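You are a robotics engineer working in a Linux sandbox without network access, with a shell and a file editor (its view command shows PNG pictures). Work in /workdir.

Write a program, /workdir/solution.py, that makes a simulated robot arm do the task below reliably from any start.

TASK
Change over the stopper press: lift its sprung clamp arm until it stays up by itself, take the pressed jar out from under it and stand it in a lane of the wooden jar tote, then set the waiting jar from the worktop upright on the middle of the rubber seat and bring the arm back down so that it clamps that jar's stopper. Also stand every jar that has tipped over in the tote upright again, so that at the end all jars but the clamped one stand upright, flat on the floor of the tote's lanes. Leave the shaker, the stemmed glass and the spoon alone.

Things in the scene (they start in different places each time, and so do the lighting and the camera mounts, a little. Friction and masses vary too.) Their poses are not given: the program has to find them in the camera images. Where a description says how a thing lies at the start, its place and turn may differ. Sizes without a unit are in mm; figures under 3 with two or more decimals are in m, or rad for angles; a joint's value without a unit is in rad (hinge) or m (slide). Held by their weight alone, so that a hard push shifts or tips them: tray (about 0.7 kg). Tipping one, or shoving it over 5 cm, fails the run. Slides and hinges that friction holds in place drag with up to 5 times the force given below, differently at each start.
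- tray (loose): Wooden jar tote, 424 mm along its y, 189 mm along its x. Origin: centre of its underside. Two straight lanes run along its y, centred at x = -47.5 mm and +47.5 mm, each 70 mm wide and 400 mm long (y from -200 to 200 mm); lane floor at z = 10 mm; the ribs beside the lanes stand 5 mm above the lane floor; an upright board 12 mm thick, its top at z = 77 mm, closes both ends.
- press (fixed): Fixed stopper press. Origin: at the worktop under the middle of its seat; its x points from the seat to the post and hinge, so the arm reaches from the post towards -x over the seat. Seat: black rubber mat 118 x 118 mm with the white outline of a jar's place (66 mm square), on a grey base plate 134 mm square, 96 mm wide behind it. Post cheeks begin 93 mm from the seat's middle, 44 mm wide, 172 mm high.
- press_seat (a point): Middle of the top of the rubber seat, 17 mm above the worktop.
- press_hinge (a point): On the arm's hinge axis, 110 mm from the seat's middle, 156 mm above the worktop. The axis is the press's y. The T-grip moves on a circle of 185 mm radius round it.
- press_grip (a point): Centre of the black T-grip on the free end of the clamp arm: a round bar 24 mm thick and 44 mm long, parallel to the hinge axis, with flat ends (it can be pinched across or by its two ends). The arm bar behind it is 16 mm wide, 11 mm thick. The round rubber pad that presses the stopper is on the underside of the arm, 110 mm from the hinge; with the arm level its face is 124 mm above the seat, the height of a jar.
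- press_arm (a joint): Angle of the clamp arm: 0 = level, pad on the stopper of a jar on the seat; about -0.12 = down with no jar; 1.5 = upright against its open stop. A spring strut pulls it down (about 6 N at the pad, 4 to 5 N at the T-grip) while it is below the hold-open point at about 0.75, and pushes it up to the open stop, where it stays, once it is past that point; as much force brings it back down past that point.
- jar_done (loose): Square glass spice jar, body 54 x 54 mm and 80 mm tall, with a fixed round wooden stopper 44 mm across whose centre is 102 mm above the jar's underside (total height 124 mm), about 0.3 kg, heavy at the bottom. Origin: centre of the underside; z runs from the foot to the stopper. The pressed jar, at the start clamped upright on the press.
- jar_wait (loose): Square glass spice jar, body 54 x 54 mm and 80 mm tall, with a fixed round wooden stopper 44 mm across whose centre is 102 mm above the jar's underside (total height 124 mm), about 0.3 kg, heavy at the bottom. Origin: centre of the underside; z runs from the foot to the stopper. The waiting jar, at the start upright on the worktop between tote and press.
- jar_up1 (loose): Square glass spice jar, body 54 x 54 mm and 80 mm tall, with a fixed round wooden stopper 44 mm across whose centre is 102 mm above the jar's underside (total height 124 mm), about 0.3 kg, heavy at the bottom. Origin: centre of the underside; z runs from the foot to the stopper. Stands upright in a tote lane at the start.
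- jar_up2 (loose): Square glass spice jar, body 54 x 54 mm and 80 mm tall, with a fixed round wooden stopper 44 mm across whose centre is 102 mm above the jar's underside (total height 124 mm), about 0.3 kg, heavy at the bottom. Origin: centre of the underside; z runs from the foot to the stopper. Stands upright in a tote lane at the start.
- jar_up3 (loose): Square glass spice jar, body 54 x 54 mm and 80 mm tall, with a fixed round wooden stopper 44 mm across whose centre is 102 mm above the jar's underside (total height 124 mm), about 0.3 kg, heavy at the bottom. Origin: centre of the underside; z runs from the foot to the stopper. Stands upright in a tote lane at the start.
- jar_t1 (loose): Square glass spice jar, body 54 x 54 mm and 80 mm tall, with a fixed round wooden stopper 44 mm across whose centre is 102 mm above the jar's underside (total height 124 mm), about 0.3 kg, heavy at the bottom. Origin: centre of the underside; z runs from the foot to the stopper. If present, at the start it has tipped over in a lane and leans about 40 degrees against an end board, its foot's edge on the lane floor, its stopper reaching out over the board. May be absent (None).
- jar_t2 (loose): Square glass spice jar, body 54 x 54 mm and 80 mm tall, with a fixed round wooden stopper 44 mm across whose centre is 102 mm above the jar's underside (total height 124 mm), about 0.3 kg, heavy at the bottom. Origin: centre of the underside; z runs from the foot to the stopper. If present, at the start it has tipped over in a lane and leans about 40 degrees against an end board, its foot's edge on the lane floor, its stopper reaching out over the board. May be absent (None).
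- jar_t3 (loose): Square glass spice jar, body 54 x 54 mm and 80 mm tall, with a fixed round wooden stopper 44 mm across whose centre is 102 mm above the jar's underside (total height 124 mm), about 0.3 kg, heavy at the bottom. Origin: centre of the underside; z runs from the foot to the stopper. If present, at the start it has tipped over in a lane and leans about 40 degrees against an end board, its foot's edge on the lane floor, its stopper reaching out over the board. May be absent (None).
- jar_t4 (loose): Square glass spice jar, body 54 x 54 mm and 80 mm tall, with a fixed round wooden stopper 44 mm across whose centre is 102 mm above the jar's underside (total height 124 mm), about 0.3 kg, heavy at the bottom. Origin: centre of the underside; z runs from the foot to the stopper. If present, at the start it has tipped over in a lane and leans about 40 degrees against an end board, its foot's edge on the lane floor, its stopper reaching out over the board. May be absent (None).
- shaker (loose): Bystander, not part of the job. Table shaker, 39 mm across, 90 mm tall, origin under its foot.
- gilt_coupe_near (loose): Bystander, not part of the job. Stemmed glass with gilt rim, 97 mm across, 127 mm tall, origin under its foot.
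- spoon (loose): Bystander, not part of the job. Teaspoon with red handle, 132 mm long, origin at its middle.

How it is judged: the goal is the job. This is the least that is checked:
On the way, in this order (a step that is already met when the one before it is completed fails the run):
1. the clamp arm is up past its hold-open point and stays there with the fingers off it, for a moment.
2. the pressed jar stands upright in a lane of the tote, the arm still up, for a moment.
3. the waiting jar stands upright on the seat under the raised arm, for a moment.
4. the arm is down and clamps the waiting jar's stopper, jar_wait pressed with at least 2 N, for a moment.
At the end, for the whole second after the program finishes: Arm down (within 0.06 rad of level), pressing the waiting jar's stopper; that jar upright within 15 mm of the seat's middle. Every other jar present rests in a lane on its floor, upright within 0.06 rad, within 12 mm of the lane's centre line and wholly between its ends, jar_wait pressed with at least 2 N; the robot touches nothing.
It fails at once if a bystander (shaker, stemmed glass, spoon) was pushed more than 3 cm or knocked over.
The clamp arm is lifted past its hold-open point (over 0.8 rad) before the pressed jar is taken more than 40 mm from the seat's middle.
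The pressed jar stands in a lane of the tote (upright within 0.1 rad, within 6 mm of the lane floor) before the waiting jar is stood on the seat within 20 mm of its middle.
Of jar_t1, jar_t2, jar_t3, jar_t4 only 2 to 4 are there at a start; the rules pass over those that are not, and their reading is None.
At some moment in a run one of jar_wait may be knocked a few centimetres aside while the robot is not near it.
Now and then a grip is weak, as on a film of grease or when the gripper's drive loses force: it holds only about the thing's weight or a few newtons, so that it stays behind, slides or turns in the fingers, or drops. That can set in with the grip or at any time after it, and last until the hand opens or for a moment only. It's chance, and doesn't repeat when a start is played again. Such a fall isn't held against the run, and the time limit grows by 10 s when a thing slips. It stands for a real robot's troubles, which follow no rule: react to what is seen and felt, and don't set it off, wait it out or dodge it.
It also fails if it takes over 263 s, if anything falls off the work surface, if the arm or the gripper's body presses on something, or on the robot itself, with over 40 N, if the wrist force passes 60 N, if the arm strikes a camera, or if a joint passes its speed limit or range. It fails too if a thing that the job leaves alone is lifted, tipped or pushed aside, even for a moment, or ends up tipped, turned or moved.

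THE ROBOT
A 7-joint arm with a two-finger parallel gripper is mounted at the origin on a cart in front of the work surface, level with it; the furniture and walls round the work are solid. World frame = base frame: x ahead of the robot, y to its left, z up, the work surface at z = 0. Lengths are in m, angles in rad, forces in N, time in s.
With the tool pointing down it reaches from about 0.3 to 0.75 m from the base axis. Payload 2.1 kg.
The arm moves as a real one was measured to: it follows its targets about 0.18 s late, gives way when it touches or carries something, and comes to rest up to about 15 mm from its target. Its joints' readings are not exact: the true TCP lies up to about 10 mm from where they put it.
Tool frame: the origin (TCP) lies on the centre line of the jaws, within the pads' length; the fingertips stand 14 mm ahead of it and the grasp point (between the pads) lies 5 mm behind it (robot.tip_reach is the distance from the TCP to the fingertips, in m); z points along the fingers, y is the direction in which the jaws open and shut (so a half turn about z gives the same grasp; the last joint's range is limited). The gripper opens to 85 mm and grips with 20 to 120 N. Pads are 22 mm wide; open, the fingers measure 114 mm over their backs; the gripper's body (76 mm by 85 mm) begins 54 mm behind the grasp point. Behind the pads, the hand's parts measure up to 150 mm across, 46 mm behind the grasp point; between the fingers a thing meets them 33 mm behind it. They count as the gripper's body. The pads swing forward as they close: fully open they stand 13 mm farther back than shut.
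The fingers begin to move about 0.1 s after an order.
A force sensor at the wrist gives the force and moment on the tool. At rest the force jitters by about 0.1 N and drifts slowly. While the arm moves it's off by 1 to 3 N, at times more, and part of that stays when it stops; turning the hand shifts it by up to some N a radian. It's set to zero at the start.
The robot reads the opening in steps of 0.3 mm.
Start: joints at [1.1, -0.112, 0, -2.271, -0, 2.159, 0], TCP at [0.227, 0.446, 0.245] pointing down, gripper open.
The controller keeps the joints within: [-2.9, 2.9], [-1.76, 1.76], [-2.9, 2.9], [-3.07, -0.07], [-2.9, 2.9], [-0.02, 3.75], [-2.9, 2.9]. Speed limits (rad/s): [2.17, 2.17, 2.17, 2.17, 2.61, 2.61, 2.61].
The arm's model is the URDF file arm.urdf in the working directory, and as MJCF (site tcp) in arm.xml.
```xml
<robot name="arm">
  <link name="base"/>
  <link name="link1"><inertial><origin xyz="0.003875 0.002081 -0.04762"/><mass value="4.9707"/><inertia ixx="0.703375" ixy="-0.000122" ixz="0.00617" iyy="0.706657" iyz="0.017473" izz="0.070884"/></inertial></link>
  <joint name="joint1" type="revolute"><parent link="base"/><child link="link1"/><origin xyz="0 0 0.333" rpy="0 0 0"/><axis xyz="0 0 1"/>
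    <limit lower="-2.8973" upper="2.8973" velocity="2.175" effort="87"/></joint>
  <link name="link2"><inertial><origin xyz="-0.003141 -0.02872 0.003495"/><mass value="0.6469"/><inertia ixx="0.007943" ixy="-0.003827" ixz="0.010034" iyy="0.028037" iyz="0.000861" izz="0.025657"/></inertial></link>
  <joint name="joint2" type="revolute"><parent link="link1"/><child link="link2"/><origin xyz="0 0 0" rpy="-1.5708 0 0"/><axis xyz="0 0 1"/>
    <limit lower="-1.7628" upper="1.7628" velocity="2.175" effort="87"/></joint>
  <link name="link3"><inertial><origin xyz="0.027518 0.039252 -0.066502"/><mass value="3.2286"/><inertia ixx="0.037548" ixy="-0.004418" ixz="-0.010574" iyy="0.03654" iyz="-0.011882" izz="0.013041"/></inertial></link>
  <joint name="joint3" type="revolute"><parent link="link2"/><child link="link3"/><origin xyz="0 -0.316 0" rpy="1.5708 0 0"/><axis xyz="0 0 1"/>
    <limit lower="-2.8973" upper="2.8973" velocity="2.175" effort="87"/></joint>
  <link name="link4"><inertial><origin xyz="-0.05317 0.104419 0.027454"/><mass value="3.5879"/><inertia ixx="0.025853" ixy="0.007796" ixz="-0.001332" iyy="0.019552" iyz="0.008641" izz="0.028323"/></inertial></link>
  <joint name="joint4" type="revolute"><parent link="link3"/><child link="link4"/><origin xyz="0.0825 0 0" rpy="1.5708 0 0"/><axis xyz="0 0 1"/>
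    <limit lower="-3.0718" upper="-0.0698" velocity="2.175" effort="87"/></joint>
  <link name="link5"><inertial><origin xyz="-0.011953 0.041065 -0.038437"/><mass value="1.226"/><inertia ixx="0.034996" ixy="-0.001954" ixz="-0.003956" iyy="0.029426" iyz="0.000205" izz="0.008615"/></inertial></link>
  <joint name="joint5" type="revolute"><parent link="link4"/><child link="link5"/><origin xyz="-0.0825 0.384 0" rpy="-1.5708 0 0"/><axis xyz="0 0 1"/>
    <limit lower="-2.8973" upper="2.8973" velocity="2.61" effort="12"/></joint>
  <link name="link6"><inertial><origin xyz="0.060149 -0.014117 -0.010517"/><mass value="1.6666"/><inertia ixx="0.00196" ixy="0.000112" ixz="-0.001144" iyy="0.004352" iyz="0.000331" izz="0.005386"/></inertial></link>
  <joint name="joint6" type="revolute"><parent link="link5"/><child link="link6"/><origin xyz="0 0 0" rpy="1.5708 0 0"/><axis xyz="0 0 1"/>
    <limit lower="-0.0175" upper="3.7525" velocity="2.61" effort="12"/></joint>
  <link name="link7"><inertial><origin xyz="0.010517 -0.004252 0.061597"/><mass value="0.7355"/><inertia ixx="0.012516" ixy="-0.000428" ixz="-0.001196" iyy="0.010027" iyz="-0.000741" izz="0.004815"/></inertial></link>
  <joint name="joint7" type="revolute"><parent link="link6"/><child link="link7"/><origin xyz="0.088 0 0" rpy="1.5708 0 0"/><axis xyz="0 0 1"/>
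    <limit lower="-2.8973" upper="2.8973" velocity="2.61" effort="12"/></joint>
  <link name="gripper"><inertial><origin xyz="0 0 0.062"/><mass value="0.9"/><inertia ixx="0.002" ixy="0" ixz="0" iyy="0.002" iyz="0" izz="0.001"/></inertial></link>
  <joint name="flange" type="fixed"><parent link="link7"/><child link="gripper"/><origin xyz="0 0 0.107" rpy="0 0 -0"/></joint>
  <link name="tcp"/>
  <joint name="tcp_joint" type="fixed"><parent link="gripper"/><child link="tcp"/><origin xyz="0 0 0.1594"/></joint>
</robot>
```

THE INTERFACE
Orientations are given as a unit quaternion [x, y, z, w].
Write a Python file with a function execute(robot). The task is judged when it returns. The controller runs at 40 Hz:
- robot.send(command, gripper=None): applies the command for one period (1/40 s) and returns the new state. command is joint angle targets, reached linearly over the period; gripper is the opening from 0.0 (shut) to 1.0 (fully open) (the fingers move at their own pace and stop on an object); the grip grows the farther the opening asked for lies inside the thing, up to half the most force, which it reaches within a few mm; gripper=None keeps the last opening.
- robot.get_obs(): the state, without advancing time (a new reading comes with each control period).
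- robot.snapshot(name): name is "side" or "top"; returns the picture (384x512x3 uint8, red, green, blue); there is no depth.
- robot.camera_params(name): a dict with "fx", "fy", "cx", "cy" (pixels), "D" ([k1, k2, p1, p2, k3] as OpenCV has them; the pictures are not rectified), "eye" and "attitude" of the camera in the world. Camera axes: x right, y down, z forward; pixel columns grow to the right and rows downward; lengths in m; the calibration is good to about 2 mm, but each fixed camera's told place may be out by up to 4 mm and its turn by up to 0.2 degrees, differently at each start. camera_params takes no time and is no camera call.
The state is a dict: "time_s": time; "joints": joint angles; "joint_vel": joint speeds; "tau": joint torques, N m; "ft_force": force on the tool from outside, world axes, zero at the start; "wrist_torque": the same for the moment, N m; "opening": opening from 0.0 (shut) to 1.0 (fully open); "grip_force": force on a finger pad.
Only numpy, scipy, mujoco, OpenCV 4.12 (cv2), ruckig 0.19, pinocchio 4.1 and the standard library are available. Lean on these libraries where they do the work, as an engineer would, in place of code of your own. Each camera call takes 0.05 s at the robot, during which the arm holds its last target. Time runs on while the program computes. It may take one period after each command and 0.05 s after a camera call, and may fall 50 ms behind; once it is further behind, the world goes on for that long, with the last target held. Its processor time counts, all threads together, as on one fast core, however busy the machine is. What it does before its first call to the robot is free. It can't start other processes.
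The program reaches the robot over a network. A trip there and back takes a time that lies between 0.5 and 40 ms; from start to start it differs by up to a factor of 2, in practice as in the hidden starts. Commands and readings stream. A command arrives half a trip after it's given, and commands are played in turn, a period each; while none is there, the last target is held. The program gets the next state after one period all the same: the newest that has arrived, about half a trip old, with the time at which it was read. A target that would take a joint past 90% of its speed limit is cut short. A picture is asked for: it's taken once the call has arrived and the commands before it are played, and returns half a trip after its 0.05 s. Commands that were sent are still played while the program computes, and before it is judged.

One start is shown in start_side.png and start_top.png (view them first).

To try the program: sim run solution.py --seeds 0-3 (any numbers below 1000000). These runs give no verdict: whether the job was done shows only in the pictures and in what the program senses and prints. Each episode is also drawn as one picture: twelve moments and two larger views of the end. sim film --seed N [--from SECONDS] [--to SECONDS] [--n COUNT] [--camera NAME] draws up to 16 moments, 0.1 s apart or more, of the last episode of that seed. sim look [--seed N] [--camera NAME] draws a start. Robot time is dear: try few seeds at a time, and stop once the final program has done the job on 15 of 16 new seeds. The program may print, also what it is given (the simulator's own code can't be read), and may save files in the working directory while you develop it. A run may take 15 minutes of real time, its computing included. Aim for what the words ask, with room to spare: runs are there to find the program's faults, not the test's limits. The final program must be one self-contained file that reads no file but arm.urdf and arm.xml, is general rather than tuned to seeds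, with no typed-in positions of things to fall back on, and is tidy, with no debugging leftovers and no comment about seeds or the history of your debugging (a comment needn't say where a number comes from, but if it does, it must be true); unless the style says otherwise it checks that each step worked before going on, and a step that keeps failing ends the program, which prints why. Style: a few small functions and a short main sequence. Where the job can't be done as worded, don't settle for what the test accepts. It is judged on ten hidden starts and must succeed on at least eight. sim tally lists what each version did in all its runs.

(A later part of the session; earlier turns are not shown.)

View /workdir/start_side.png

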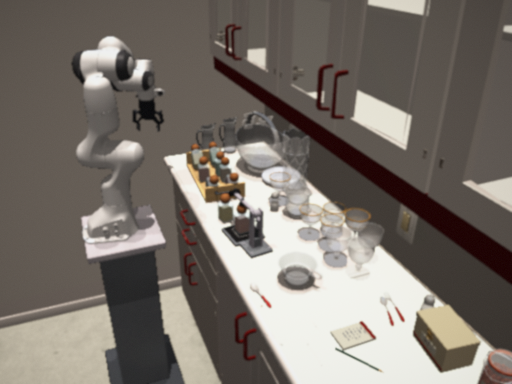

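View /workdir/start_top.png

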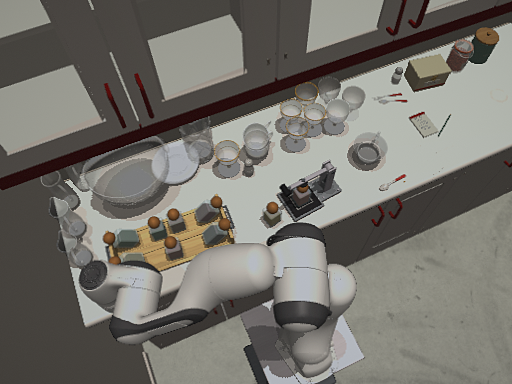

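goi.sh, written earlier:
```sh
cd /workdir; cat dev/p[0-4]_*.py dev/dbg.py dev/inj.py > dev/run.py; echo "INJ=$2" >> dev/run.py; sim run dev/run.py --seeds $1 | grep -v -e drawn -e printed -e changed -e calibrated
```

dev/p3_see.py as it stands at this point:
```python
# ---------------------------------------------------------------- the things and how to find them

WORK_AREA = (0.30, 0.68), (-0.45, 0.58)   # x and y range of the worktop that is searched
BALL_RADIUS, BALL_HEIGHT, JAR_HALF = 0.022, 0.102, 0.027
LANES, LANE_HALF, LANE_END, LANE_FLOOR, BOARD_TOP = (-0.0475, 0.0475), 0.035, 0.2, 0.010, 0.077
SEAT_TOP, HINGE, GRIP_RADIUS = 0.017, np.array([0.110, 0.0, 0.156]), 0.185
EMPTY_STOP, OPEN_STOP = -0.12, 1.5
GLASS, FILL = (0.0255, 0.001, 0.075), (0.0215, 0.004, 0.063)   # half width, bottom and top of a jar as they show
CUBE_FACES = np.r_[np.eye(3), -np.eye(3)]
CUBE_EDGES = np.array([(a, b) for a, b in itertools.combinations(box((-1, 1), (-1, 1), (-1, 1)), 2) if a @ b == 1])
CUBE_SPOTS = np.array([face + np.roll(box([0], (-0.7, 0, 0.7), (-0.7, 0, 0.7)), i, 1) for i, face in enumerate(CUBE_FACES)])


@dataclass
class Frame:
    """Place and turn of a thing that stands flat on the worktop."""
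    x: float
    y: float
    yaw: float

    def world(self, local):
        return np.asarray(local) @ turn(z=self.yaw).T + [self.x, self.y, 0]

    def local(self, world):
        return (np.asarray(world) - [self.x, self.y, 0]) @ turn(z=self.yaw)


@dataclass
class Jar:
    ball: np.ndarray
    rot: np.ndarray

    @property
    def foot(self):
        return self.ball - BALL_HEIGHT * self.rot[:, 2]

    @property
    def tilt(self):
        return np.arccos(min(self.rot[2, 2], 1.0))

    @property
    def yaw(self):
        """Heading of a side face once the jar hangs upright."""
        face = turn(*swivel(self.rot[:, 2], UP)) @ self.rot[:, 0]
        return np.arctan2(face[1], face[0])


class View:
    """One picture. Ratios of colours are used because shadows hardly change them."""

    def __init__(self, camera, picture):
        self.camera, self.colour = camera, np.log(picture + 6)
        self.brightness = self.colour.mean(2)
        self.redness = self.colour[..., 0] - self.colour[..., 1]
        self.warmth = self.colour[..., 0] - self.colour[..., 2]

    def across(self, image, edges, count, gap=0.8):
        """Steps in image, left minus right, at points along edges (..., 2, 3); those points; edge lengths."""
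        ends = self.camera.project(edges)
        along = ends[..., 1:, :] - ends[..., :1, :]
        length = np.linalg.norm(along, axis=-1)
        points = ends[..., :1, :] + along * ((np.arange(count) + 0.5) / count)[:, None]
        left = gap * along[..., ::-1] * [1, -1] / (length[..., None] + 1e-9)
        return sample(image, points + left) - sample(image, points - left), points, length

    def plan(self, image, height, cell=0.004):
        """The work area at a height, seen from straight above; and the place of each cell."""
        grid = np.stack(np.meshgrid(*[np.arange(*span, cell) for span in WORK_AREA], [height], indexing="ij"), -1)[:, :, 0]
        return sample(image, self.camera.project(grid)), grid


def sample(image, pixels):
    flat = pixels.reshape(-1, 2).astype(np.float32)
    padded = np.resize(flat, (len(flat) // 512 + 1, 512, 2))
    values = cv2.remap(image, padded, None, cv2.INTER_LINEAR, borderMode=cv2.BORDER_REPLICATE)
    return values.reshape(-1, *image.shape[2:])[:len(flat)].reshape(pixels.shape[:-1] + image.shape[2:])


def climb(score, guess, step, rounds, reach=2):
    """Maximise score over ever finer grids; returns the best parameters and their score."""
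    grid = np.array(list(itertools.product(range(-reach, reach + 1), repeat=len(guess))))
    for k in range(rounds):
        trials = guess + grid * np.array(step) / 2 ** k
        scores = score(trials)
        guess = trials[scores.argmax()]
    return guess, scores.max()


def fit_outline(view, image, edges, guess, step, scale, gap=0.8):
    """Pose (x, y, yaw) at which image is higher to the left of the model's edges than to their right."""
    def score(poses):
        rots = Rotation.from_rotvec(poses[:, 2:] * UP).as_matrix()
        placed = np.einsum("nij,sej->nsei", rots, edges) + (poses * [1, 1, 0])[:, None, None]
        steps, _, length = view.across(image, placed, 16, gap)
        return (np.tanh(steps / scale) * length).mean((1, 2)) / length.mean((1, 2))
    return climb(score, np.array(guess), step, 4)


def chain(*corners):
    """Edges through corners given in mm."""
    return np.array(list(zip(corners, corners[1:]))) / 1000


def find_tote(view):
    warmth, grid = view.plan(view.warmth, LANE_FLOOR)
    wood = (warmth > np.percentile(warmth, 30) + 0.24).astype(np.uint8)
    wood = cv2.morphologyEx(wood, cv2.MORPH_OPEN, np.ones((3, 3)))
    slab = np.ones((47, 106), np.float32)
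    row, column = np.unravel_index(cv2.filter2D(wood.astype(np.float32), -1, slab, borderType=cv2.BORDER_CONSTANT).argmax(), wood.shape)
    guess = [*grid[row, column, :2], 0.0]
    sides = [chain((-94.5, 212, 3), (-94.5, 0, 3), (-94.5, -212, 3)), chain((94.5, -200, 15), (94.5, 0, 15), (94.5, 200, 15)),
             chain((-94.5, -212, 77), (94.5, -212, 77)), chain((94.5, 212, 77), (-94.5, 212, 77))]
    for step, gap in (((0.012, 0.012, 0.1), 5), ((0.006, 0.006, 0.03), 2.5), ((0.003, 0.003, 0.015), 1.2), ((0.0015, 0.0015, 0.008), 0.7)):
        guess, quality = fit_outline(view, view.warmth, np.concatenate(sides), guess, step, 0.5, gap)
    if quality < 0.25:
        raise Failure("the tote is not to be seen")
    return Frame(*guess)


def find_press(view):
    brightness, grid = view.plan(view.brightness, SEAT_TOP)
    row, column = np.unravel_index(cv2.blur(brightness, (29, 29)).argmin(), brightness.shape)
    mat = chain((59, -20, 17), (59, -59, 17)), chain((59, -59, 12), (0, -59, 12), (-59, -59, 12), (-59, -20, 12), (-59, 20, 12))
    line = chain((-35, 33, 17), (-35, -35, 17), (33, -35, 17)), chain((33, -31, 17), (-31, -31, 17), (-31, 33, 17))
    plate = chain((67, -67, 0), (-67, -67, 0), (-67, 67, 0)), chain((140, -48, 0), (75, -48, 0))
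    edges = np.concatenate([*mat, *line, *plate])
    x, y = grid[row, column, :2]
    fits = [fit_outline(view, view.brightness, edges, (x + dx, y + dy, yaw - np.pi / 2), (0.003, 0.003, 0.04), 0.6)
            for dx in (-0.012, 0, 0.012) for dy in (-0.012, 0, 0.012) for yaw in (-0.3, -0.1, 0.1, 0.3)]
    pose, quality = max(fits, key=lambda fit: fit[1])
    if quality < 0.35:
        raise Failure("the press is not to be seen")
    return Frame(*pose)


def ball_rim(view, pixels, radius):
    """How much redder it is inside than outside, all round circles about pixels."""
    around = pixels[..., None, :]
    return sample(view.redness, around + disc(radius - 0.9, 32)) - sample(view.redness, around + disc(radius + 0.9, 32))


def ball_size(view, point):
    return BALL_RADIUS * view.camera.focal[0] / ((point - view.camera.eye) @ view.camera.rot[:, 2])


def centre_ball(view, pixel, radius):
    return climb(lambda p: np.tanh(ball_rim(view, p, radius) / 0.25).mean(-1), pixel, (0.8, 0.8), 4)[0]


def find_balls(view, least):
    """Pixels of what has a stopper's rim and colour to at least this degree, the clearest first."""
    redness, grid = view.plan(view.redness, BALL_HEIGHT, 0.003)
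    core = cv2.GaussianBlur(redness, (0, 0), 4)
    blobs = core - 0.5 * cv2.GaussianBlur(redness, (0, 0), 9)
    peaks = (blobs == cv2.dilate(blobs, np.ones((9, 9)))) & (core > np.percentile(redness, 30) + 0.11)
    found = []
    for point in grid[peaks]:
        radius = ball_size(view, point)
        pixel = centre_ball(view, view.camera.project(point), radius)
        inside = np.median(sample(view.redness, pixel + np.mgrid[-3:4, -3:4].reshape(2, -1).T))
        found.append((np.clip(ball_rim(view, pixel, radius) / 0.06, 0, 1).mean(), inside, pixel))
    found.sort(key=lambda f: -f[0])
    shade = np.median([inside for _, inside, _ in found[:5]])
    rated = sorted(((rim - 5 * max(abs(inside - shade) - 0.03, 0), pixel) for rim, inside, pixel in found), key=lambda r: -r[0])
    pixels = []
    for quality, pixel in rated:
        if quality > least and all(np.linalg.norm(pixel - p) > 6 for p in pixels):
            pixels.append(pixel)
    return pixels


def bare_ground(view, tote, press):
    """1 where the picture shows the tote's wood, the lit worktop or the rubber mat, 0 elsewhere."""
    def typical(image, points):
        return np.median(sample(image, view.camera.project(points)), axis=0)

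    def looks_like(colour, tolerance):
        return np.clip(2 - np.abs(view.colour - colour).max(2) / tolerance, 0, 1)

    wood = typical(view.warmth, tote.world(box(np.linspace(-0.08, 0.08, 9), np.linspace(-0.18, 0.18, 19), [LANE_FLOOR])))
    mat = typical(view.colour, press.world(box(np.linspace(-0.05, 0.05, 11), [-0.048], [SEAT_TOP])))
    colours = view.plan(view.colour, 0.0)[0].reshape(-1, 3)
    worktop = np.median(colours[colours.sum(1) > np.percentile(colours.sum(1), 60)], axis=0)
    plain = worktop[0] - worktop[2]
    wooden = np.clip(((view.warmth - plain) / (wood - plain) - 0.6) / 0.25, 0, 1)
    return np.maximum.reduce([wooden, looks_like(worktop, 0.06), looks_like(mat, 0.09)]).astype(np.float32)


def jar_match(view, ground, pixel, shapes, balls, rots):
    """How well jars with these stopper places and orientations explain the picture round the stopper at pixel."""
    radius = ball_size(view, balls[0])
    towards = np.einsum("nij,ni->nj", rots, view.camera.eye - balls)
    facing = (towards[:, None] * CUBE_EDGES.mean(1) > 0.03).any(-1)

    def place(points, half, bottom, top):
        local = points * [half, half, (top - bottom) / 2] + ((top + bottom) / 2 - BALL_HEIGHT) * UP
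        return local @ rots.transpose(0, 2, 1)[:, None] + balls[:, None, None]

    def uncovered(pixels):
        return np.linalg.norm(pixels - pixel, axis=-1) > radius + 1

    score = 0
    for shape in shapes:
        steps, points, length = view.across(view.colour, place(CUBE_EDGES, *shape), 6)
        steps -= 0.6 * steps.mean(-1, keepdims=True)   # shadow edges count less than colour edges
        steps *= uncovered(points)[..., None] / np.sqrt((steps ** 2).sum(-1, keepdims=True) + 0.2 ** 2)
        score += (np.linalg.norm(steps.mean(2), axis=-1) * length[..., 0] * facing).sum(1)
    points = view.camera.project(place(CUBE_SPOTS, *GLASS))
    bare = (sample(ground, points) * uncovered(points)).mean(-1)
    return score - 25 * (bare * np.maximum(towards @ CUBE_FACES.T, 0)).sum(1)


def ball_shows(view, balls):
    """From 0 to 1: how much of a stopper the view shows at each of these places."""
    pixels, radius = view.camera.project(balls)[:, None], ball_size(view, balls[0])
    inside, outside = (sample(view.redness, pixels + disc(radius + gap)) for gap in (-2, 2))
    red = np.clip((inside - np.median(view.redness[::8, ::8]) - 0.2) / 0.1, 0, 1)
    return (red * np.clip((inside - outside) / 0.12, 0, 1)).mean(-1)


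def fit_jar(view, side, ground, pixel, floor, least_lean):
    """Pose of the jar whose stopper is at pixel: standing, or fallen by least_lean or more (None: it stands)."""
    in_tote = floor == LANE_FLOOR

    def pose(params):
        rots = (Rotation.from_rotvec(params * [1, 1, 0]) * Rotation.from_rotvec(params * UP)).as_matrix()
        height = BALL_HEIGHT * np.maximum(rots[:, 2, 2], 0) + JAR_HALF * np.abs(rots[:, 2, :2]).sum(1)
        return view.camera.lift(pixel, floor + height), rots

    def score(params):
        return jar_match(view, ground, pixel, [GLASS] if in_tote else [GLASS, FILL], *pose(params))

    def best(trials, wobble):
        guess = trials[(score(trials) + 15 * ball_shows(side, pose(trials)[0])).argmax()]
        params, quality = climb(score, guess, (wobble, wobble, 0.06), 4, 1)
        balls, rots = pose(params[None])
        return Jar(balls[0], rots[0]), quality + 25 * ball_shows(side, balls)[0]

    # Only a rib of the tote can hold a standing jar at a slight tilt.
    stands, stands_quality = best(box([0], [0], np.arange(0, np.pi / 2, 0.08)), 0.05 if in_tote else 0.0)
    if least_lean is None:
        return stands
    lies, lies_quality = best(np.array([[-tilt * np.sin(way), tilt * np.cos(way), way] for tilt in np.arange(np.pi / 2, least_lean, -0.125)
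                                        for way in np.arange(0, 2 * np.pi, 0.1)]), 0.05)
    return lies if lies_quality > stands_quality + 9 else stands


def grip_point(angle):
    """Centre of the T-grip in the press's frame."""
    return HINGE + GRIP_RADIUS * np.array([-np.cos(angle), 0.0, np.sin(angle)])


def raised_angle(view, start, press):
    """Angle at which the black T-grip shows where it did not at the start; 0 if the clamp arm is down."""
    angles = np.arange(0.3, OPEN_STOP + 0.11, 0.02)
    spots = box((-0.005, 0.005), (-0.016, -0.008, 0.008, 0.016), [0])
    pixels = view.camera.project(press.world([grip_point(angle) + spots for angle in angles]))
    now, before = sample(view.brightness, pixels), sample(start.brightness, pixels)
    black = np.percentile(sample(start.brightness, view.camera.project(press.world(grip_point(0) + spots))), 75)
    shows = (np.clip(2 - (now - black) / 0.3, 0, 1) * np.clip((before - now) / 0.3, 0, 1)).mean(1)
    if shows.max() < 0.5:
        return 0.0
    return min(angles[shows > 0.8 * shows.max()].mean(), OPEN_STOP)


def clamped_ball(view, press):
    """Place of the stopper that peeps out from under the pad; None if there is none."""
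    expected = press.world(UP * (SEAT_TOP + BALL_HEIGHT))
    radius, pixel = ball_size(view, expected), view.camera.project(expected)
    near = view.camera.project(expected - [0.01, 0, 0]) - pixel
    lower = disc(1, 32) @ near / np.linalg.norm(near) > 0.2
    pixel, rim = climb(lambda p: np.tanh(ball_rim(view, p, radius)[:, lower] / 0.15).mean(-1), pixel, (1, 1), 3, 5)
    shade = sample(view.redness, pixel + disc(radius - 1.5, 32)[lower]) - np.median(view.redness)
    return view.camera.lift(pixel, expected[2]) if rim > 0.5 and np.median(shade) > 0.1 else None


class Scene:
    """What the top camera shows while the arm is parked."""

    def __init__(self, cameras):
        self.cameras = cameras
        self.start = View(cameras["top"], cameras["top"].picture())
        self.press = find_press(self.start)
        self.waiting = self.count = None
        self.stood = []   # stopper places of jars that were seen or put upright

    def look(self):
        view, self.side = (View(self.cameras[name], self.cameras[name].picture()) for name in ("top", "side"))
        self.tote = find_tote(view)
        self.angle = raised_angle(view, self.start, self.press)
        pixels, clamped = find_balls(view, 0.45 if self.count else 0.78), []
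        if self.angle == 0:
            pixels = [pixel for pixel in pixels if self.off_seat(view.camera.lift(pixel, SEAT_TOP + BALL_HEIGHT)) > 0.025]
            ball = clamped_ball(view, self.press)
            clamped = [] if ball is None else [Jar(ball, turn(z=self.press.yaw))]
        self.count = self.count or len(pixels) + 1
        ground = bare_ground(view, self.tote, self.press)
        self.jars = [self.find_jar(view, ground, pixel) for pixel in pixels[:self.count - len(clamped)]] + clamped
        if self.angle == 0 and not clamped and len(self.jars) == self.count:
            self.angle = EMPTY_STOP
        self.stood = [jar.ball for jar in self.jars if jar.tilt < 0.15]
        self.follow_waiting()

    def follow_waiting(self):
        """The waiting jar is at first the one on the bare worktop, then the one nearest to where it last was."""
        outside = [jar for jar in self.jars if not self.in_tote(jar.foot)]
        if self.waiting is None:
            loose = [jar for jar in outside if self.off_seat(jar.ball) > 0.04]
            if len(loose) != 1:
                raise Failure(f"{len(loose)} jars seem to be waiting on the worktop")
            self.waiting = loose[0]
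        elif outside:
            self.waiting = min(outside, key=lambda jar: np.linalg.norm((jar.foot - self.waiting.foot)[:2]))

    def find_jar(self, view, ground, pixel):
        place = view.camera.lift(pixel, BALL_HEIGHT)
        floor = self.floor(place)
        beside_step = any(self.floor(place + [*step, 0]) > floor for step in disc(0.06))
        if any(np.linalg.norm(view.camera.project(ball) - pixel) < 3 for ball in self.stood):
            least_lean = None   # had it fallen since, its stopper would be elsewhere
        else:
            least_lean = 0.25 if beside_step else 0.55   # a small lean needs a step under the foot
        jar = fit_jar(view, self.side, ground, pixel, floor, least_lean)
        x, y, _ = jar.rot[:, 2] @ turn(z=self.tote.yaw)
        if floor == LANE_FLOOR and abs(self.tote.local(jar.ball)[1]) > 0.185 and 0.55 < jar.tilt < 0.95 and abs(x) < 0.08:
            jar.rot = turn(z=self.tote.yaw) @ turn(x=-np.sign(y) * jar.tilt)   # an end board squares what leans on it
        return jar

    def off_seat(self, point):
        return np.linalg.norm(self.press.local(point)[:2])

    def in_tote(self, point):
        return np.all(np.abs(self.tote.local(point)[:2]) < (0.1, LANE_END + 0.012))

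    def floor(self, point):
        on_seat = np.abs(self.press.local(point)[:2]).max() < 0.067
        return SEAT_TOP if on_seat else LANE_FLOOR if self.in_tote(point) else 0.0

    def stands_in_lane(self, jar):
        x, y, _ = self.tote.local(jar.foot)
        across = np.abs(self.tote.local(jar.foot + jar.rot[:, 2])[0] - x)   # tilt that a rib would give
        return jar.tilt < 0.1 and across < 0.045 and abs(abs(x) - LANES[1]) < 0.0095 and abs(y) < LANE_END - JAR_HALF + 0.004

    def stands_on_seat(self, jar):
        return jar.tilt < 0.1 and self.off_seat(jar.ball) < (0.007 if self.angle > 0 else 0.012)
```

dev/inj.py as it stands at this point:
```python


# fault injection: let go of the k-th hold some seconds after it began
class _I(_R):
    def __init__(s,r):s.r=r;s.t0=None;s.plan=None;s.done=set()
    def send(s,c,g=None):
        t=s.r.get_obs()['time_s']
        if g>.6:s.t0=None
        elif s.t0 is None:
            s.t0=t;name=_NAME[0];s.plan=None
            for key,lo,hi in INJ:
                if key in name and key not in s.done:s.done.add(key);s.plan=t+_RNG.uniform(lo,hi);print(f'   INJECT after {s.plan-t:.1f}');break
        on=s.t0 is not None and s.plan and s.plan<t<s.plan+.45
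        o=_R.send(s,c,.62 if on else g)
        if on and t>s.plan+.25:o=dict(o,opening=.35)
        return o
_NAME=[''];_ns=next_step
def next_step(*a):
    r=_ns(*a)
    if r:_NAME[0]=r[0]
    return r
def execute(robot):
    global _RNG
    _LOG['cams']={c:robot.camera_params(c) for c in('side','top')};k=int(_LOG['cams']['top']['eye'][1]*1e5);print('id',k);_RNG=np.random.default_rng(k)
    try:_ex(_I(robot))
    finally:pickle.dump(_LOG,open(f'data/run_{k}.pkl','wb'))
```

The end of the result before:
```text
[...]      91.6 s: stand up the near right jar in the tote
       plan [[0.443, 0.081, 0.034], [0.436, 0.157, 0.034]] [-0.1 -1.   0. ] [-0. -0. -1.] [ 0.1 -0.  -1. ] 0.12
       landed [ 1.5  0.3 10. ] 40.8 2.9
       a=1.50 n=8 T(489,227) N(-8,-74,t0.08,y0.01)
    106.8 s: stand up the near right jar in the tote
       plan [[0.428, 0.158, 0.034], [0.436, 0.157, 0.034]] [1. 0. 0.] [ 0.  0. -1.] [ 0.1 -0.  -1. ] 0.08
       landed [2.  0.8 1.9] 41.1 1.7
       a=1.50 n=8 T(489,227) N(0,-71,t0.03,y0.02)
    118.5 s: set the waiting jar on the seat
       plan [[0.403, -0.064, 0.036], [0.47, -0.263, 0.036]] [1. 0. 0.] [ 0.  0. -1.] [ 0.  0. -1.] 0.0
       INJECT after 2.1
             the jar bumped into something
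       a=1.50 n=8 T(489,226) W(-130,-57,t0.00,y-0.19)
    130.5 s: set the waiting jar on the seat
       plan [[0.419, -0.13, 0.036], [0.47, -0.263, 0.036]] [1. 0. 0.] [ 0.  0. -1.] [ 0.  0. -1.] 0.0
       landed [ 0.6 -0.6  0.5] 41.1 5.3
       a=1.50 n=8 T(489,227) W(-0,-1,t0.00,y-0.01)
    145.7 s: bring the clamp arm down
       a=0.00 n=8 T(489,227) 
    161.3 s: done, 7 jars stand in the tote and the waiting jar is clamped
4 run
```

```bash
cd /workdir; python - <<'E'
exec(open('dev/ed.py').read())
between('dev/p3_see.py',"    def stands_in_lane","    def stands_on_seat",'''    def stands_in_lane(self, jar):
        """Upright, and so near a lane's middle that it cannot be resting on a rib."""
        x, y, _ = self.tote.local(jar.foot)
        sideways = abs((jar.rot[:, 2] @ turn(z=self.tote.yaw))[0])
        askew = max(abs(wrap(jar.yaw - self.tote.yaw, np.pi / 2)) - 0.08, 0)
        room = LANE_HALF - JAR_HALF * (1 + askew) - abs(abs(x) - LANES[1])
        return jar.tilt < 0.08 and sideways < 0.045 and room > 0.001 and abs(y) < LANE_END - JAR_HALF + 0.004

''')
sub('dev/inj.py',("        on=s.t0","        if 'pressed' in _NAME[0] and s.plan and s.plan>t and abs(_SC[0].tote.local(forward(s.r.get_obs()['joints'])[0])[1]+.206+_OFF[0])<.005:s.plan=t-.01;print('   board drop')\n        on=s.t0"),
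("    r=_ns(*a)","    r=_ns(*a);_SC[:]=[a[1]];_OFF[0]=_RNG.choice([.05,.005])"),("_NAME=[''];","""_SC=[];_OFF=[0];_fp=free_place;_RIB=[]
def free_place(sc,j):
    p=_fp(sc,j)
    if len(_RIB)<2:
        _RIB.append(_RNG.choice([-1,1])*_RNG.uniform(.009,.014));print('   RIB',round(_RIB[-1]*1000,1));p=p+[_RIB[-1],0,0]
    return p
_NAME=[''];"""))
E
sh dev/goi.sh 24-27 "[('lift',1.3,2.8),('pressed',20,21),('down',1.3,3.2)]"
```

```text
seed 24: ran (196.28 s, 2.7 s of it while the program computed)
  peaks (forces smoothed over 0.04 s; joint_speed as a share of its limit): {'wrist_N': 13.36, 'joint_speed': 0.91}
    id 21462
       a=0.00 n=7 T(479,244) N(-2,-2,t0.01,y-0.03) N(0,-124,t0.80,y0.00) F(-4,126,t0.78,y0.00) F(-2,44,t0.01,y-0.02) F(-1,-40,t0.02,y-0.08) D(4,4,t0.00,y0.00) W(-215,126,t0.00,y0.32)
     19.6 s: stand up the near right jar in the tote
       RIB 9.1
       plan [[0.432, 0.111, 0.034], [0.441, 0.166, 0.034]] [ 1.  -0.   0.1] [ 0.1  0.4 -0.9] [ 0.1 -0.4 -0.9] 0.8
       landed [1.3 0.3 2.8] 41.1 2.9
       a=0.00 n=7 T(479,244) N(9,-79,t0.01,y0.01)
     35.9 s: stand up the far left jar in the tote
       RIB 12.3
       plan [[0.523, 0.377, 0.034], [0.539, 0.37, 0.034]] [ 1.  -0.   0.1] [ 0.1 -0.4 -0.9] [ 0.1  0.4 -0.9] 0.79
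       landed [0.6 0.6 7.4] 41.1 1.7
       a=0.00 n=7 T(479,244) F(16,124,t0.09,y-0.00) W(-233,59,t0.00,y0.30)
     51.0 s: stand up the near right jar in the tote
       plan [[0.44, 0.165, 0.034], [0.431, 0.166, 0.034]] [1. 0. 0.] [ 0.  0. -1.] [-0.  0. -1.] 0.01
       landed [0.9 0.5 1.1] 41.1 1.8
       a=0.00 n=7 T(479,244) N(0,-78,t0.02,y-0.12)
     63.1 s: stand up the far left jar in the tote
       plan [[0.543, 0.368, 0.034], [0.527, 0.368, 0.034]] [1.  0.  0.2] [ 0.2  0.  -1. ] [ 0.1  0.  -1. ] 0.09
       landed [1.3 1.4 1.7] 41.1 1.9
       a=0.00 n=7 T(479,244) F(1,126,t0.01,y0.09)
     74.6 s: lift the clamp arm
       INJECT after 2.5
             the T-grip slipped out
       a=0.00 n=7 T(479,244) 
     88.2 s: lift the clamp arm
       a=1.50 n=7 T(479,244) 
    103.2 s: take the pressed jar to the tote
       plan [[0.409, -0.257, 0.099], [0.37, 0.004, 0.099], [0.526, 0.092, 0.099]] [1. 0. 0.] [ 0.  0. -1.] [ 0.  0. -1.] 0.0
       INJECT after 20.6
       board drop
             the jar slipped out
       a=1.50 n=7 T(479,244) D(-190,24,t1.53,y-0.58) W(-234,64,t0.00,y0.30)
    117.1 s: take the pressed jar to the tote
       plan [[0.4, -0.026, 0.096], [0.431, 0.092, 0.096]] [-0.5 -0.8 -0.2] [ 0.3 -0.  -1. ] [ 0.4 -0.1 -0.9] 0.12
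             the fingers met something on the way down
       a=1.50 n=7 T(479,244) D(-186,16,t1.54,y0.74) W(-241,83,t0.00,y0.25)
    127.1 s: take the pressed jar to the tote
       plan [[0.403, -0.018, 0.096], [0.431, 0.092, 0.096]] [-0.8 -0.6 -0.2] [ 0.3 -0.  -1. ] [ 0.1 -0.3 -0.9] 0.12
       landed [1.5 0.2 7. ] 40.8 1.9
       a=1.50 n=7 T(479,244) N(-1,-154,t0.01,y-0.07)
    149.2 s: set the waiting jar on the seat
       plan [[0.512, -0.022, 0.036], [0.406, -0.254, 0.036]] [1. 0. 0.] [ 0.  0. -1.] [ 0. -0. -1.] 0.0
       landed [-0.2  0.2  1. ] 41.1 6.8
       a=1.50 n=7 T(479,244) W(-0,-2,t0.00,y-0.02)
    164.9 s: bring the clamp arm down
       INJECT after 2.2
             the T-grip slipped out
       a=1.50 n=7 T(479,244) 
    179.0 s: bring the clamp arm down
       a=0.00 n=7 T(479,244) 
    194.5 s: done, 6 jars stand in the tote and the waiting jar is clamped
seed 25: ran (150.77 s, 2.71 s of it while the program computed)
  peaks (forces smoothed over 0.04 s; joint_speed as a share of its limit): {'wrist_N': 28.11, 'joint_speed': 0.83}
    id 22728
       a=0.00 n=7 T(489,198) N(-4,125,t0.80,y0.00) N(1,3,t0.01,y-0.08) F(1,41,t0.02,y-0.03) F(0,-44,t0.01,y0.06) F(-3,-125,t0.78,y0.00) W(-148,67,t0.00,y-0.32) D(-2,-1,t0.00,y0.00)
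     19.5 s: stand up the far right jar in the tote
       RIB 12.5
       plan [[0.53, 0.063, 0.034], [0.546, 0.076, 0.034]] [ 1.  -0.   0.2] [ 0.2  0.4 -0.9] [ 0.2 -0.4 -0.9] 0.78
       landed [ 0.7 -1.7  8.8] 41.1 3.1
       a=0.00 n=7 T(489,198) F(14,-124,t0.09,y-0.01)
     36.2 s: stand up the near left jar in the tote
       RIB -10.7
       plan [[0.441, 0.332, 0.034], [0.434, 0.323, 0.034]] [ 1. -0.  0.] [-0.  -0.4 -0.9] [ 0.   0.4 -0.9] 0.8
       landed [-2.3 -2.3 10.3] 41.1 0.5
       a=0.00 n=7 T(489,198) N(-17,117,t0.09,y0.11)
     49.7 s: stand up the far right jar in the tote
       plan [[0.547, 0.072, 0.034], [0.533, 0.072, 0.034]] [1.  0.  0.2] [ 0.2  0.  -1. ] [ 0.1  0.  -1. ] 0.09
       landed [1.6 0.9 2.1] 41.1 1.7
       a=0.00 n=7 T(489,198) F(-1,-124,t0.02,y-0.01)
     62.3 s: stand up the near left jar in the tote
       plan [[0.427, 0.316, 0.034], [0.444, 0.317, 0.034]] [1. 0. 0.] [ 0.  0. -1.] [ 0.1 -0.  -1. ] 0.09
       landed [1.3 1.2 0.7] 41.3 2.3
       a=0.00 n=7 T(489,198) N(-1,121,t0.03,y0.01)
     73.7 s: lift the clamp arm
       INJECT after 2.5
             the T-grip slipped out
       a=0.00 n=7 T(489,198) 
     86.6 s: lift the clamp arm
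       a=1.50 n=7 T(489,198) 
    101.5 s: take the pressed jar to the tote
       plan [[0.434, -0.242, 0.096], [0.37, -0.098, 0.096], [0.438, 0.047, 0.096]] [1. 0. 0.] [ 0.  0. -1.] [ 0. -0. -1.] 0.0
       INJECT after 20.5
       board drop
             the jar slipped out
       a=1.50 n=7 T(489,198) D(-271,9,t1.34,y-0.06)
    115.8 s: take the pressed jar to the tote
       plan [[0.327, 0.006, 0.096], [0.438, 0.047, 0.096]] [ 0.1 -1.   0. ] [ 0. -0. -1.] [ 0.1  0.1 -1. ] 0.12
             the fingers met something on the way down
       a=1.50 n=7 T(490,198) N(-1,118,t0.02,y-0.03) D(-512,58,t1.22,y0.22)
    124.2 s: take the pressed jar to the tote
       plan [[0.328, 0.249, 0.034], [0.37, 0.126, 0.034], [0.441, 0.126, 0.034]] [ 0.1 -1.   0. ] [ 0.1 -0.  -1. ] [ 0.2  0.1 -1. ] 0.12
             the fingers closed to 30 mm
       a=1.50 n=7 T(490,198) 
    132.5 s: take the pressed jar to the tote
       plan [[0.328, 0.249, 0.034], [0.37, 0.126, 0.034], [0.441, 0.126, 0.034]] [ 0.1 -1.   0. ] [ 0.1 -0.  -1. ] [ 0.2  0.1 -1. ] 0.12
             the fingers closed to 30 mm
       a=1.50 n=7 T(490,198) 
    140.7 s: take the pressed jar to the tote
       plan [[0.329, 0.248, 0.034], [0.37, 0.126, 0.034], [0.441, 0.126, 0.034]] [ 0.2 -1.   0. ] [ 0.1 -0.  -1. ] [ 0.2  0.1 -1. ] 0.12
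             the fingers closed to 30 mm
       a=1.50 n=7 T(490,198) 
    stopped: could not take the pressed jar to the tote: it keeps failing
seed 26: ran (183.88 s, 2.9 s of it while the program computed)
  peaks (forces smoothed over 0.04 s; joint_speed as a share of its limit): {'wrist_N': 11.56, 'joint_speed': 0.91}
    id 19346
       a=0.00 n=9 T(498,154) N(-1,127,t0.75,y0.00) N(-1,3,t0.01,y0.04) N(-1,-127,t0.76,y0.00) F(2,126,t0.77,y0.00) F(2,36,t0.01,y0.07) F(-2,-35,t0.01,y-0.03) F(1,-129,t0.69,y0.00) D(3,0,t0.00,y0.00) W(-169,102,t0.00,y-0.40)
     19.5 s: stand up the near right jar in the tote
       RIB 11.9
       plan [[0.455, 0.018, 0.034], [0.465, 0.081, 0.034]] [1.  0.  0.1] [ 0.1  0.4 -0.9] [ 0.1 -0.3 -0.9] 0.76
       landed [0.3 0.3 2.4] 41.1 4.6
       a=0.00 n=9 T(498,154) N(8,-76,t0.02,y-0.04)
     36.0 s: stand up the far right jar in the tote
       RIB 12.2
       plan [[0.552, 0.021, 0.034], [0.562, 0.044, 0.034]] [0.9 0.  0.3] [ 0.3  0.2 -0.9] [ 0.3 -0.4 -0.8] 0.69
       landed [-0.7 -0.3  2.1] 41.1 5.7
       a=0.00 n=9 T(498,155) F(9,-117,t0.00,y-0.04)
     51.8 s: stand up the near left jar in the tote
       plan [[0.445, 0.286, 0.034], [0.446, 0.279, 0.034]] [1. 0. 0.] [ 0.  -0.4 -0.9] [-0.   0.3 -0.9] 0.74
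       landed [0.6 0.4 4.3] 41.1 2.0
       a=0.00 n=9 T(498,155) N(1,125,t0.01,y0.03)
     66.9 s: stand up the far left jar in the tote
       plan [[0.543, 0.29, 0.034], [0.541, 0.282, 0.034]] [1.  0.  0.1] [ 0.1 -0.4 -0.9] [ 0.1  0.4 -0.9] 0.77
       landed [0.2 0.4 0.8] 41.1 1.0
       a=0.00 n=9 T(498,155) F(0,126,t0.02,y-0.03)
     81.9 s: stand up the near right jar in the tote
       plan [[0.462, 0.077, 0.034], [0.453, 0.077, 0.034]] [1. 0. 0.] [ 0.  0. -1.] [-0.  0. -1.] 0.01
       landed [0.8 0.1 1.6] 41.1 1.4
       a=0.00 n=9 T(498,155) N(-1,-76,t0.02,y-0.01)
     94.5 s: stand up the far right jar in the tote
       plan [[0.558, 0.04, 0.034], [0.55, 0.038, 0.034]] [1.  0.3 0.1] [ 0.1  0.  -1. ] [ 0.1  0.  -1. ] 0.01
       landed [ 1.1 -0.1  1.2] 41.1 2.5
       a=0.00 n=9 T(498,154) F(-1,-39,t0.04,y-0.11) F(-0,-119,t0.00,y-0.05)
    108.2 s: lift the clamp arm
       INJECT after 1.6
             the T-grip slipped out
       a=0.00 n=9 T(498,154) 
    121.1 s: lift the clamp arm
       a=1.50 n=9 T(498,154) 
    137.0 s: take the pressed jar to the tote
       plan [[0.484, -0.317, 0.096], [0.456, 0.001, 0.096]] [1. 0. 0.] [ 0.  0. -1.] [ 0.  0. -1.] 0.0
       INJECT after 20.4
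       board drop
             the jar slipped out
       a=1.50 n=9 T(498,154) N(-2,-61,t0.01,y0.03) N(-6,-120,t0.01,y0.00) F(-2,-36,t0.01,y-0.03)
    150.9 s: set the waiting jar on the seat
       plan [[0.598, -0.151, 0.036], [0.5, -0.151, 0.036], [0.487, -0.314, 0.036]] [ 0. -1.  0.] [ 0.2 -0.  -1. ] [ 0.2  0.1 -1. ] 0.0
       landed [ 0.9 -0.5  0.2] 41.1 0.1
       a=1.50 n=9 T(498,154) W(-1,2,t0.00,y-0.03)
    167.7 s: bring the clamp arm down
       INJECT after 2.9
             the T-grip slipped out
       a=0.00 n=9 T(498,154) 
    182.1 s: done, 8 jars stand in the tote and the waiting jar is clamped
seed 27: ran (245.22 s, 3.82 s of it while the program computed)
  peaks (forces smoothed over 0.04 s; joint_speed as a share of its limit): {'wrist_N': 11.48, 'joint_speed': 0.73}
    id 21197
       a=0.00 n=8 T(470,219) N(2,-3,t0.01,y0.00) N(4,-127,t0.71,y0.00) F(-4,129,t0.73,y0.00) F(2,42,t0.01,y0.00) F(-0,-34,t0.01,y-0.07) F(-4,-124,t0.80,y0.00) W(-187,24,t0.00,y-0.06) D(1,4,t0.00,y0.00)
     19.7 s: stand up the near right jar in the tote
       RIB 11.9
       plan [[0.422, 0.087, 0.034], [0.432, 0.143, 0.034]] [ 1.  -0.   0.1] [ 0.1  0.4 -0.9] [ 0.1 -0.3 -0.9] 0.71
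       landed [ 0.2 -1.7  7.6] 41.1 3.6
       a=0.00 n=8 T(471,220) N(-0,-81,t0.02,y-0.03)
     36.1 s: stand up the far right jar in the tote
       RIB 10.0
       plan [[0.508, 0.084, 0.034], [0.525, 0.107, 0.034]] [ 1. -0.  0.] [ 0.   0.4 -0.9] [-0.  -0.4 -0.9] 0.8
       landed [ 0.5 -0.6 10. ] 40.8 3.0
       a=0.00 n=8 T(470,220) F(9,-113,t0.01,y0.02)
     51.7 s: stand up the far left jar in the tote
       plan [[0.519, 0.353, 0.034], [0.523, 0.346, 0.034]] [ 1. -0.  0.] [-0.  -0.2 -1. ] [ 0.   0.5 -0.9] 0.73
       landed [-0.4  0.1  2.4] 41.1 1.5
       a=0.00 n=8 T(471,220) F(-5,127,t0.05,y0.07)
     66.4 s: stand up the far right jar in the tote
       plan [[0.522, 0.105, 0.034], [0.514, 0.106, 0.034]] [1. 0. 0.] [ 0.  0. -1.] [-0. -0. -1.] 0.01
       landed [0.8 0.1 1.6] 41.1 0.7
       a=0.00 n=8 T(471,220) F(-3,-113,t0.01,y-0.14)
     78.8 s: stand up the far left jar in the tote
       plan [[0.517, 0.345, 0.034], [0.523, 0.344, 0.034]] [1. 0. 0.] [ 0.  0. -1.] [ 0.1  0.  -1. ] 0.05
       landed [-0.7 -0.9  3.6] 41.1 4.0
       a=0.00 n=8 T(470,220) 
     89.9 s: stand up the far left jar in the tote
       plan [[0.516, 0.343, 0.034], [0.522, 0.342, 0.034]] [1. 0. 0.] [ 0.  0. -1.] [ 0.1 -0.  -1. ] 0.05
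       landed [-0.3 -0.3  3.5] 41.1 2.7
       a=0.00 n=8 T(470,220) F(-3,124,t0.02,y-0.06)
    101.0 s: lift the clamp arm
       INJECT after 1.5
             the T-grip slipped out
       a=0.00 n=8 T(470,220) 
    113.8 s: lift the clamp arm
       a=1.50 n=8 T(470,220) F(-6,124,t0.05,y0.04)
    129.7 s: stand up the far left jar in the tote
       plan [[0.516, 0.342, 0.034], [0.522, 0.342, 0.034]] [1. 0. 0.] [ 0.  0. -1.] [ 0.1 -0.  -1. ] 0.05
       landed [-0.3 -0.4  3.6] 41.1 3.3
       a=1.50 n=8 T(470,220) F(-3,124,t0.03,y-0.07)
    140.8 s: take the pressed jar to the tote
       plan [[0.484, -0.304, 0.096], [0.422, -0.211, 0.096], [0.417, 0.068, 0.096]] [1. 0. 0.] [ 0.  0. -1.] [ 0.  0. -1.] 0.0
       INJECT after 20.0
       board drop
             the jar slipped out
       a=1.50 n=8 T(470,220) N(1,2,t0.03,y0.06) N(5,-115,t0.06,y-0.06) N(-2,-116,t0.64,y-0.09)
    155.5 s: stand up the near right jar in the tote
       plan [[0.417, 0.11, 0.156], [0.426, 0.297, 0.156]] [ 1.  -0.1  0. ] [-0.  -0.2 -1. ] [-0.   0.4 -0.9] 0.64
       landed [-0.3  0.4  0.2] 41.3 3.0
       a=1.50 n=8 T(470,220) N(-3,115,t0.02,y0.08) N(1,-3,t0.01,y-0.00) N(7,-156,t0.02,y0.03)
    173.4 s: stand up the near right jar in the tote
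       plan [[0.425, 0.065, 0.034], [0.418, 0.07, 0.034]] [1. 0. 0.] [ 0.  0. -1.] [-0.  0. -1.] 0.02
       landed [0.8 0.3 1.6] 41.1 2.3
       a=1.50 n=8 T(470,220) N(-6,113,t0.04,y0.10) N(-3,-151,t0.01,y-0.04)
    186.1 s: stand up the near left jar in the tote
       plan [[0.42, 0.335, 0.034], [0.427, 0.335, 0.034]] [1. 0. 0.] [ 0.  0. -1.] [ 0. -0. -1.] 0.04
       landed [ 0.1 -0.5  3.2] 41.1 2.1
       a=1.50 n=8 T(470,220) N(-1,114,t0.01,y-0.01)
    197.2 s: set the waiting jar on the seat
       plan [[0.512, -0.118, 0.036], [0.479, -0.304, 0.036]] [1. 0. 0.] [ 0.  0. -1.] [ 0.  0. -1.] 0.0
       landed [0.1 0.7 1.1] 41.3 4.3
       a=1.50 n=8 T(470,220) W(-2,-0,t0.00,y0.01)
    213.3 s: bring the clamp arm down
       INJECT after 2.4
             the T-grip slipped out
       a=1.50 n=8 T(470,220) 
    227.9 s: bring the clamp arm down
       a=0.00 n=8 T(470,220) 
    243.2 s: done, 7 jars stand in the tote and the waiting jar is clamped
4 run
```

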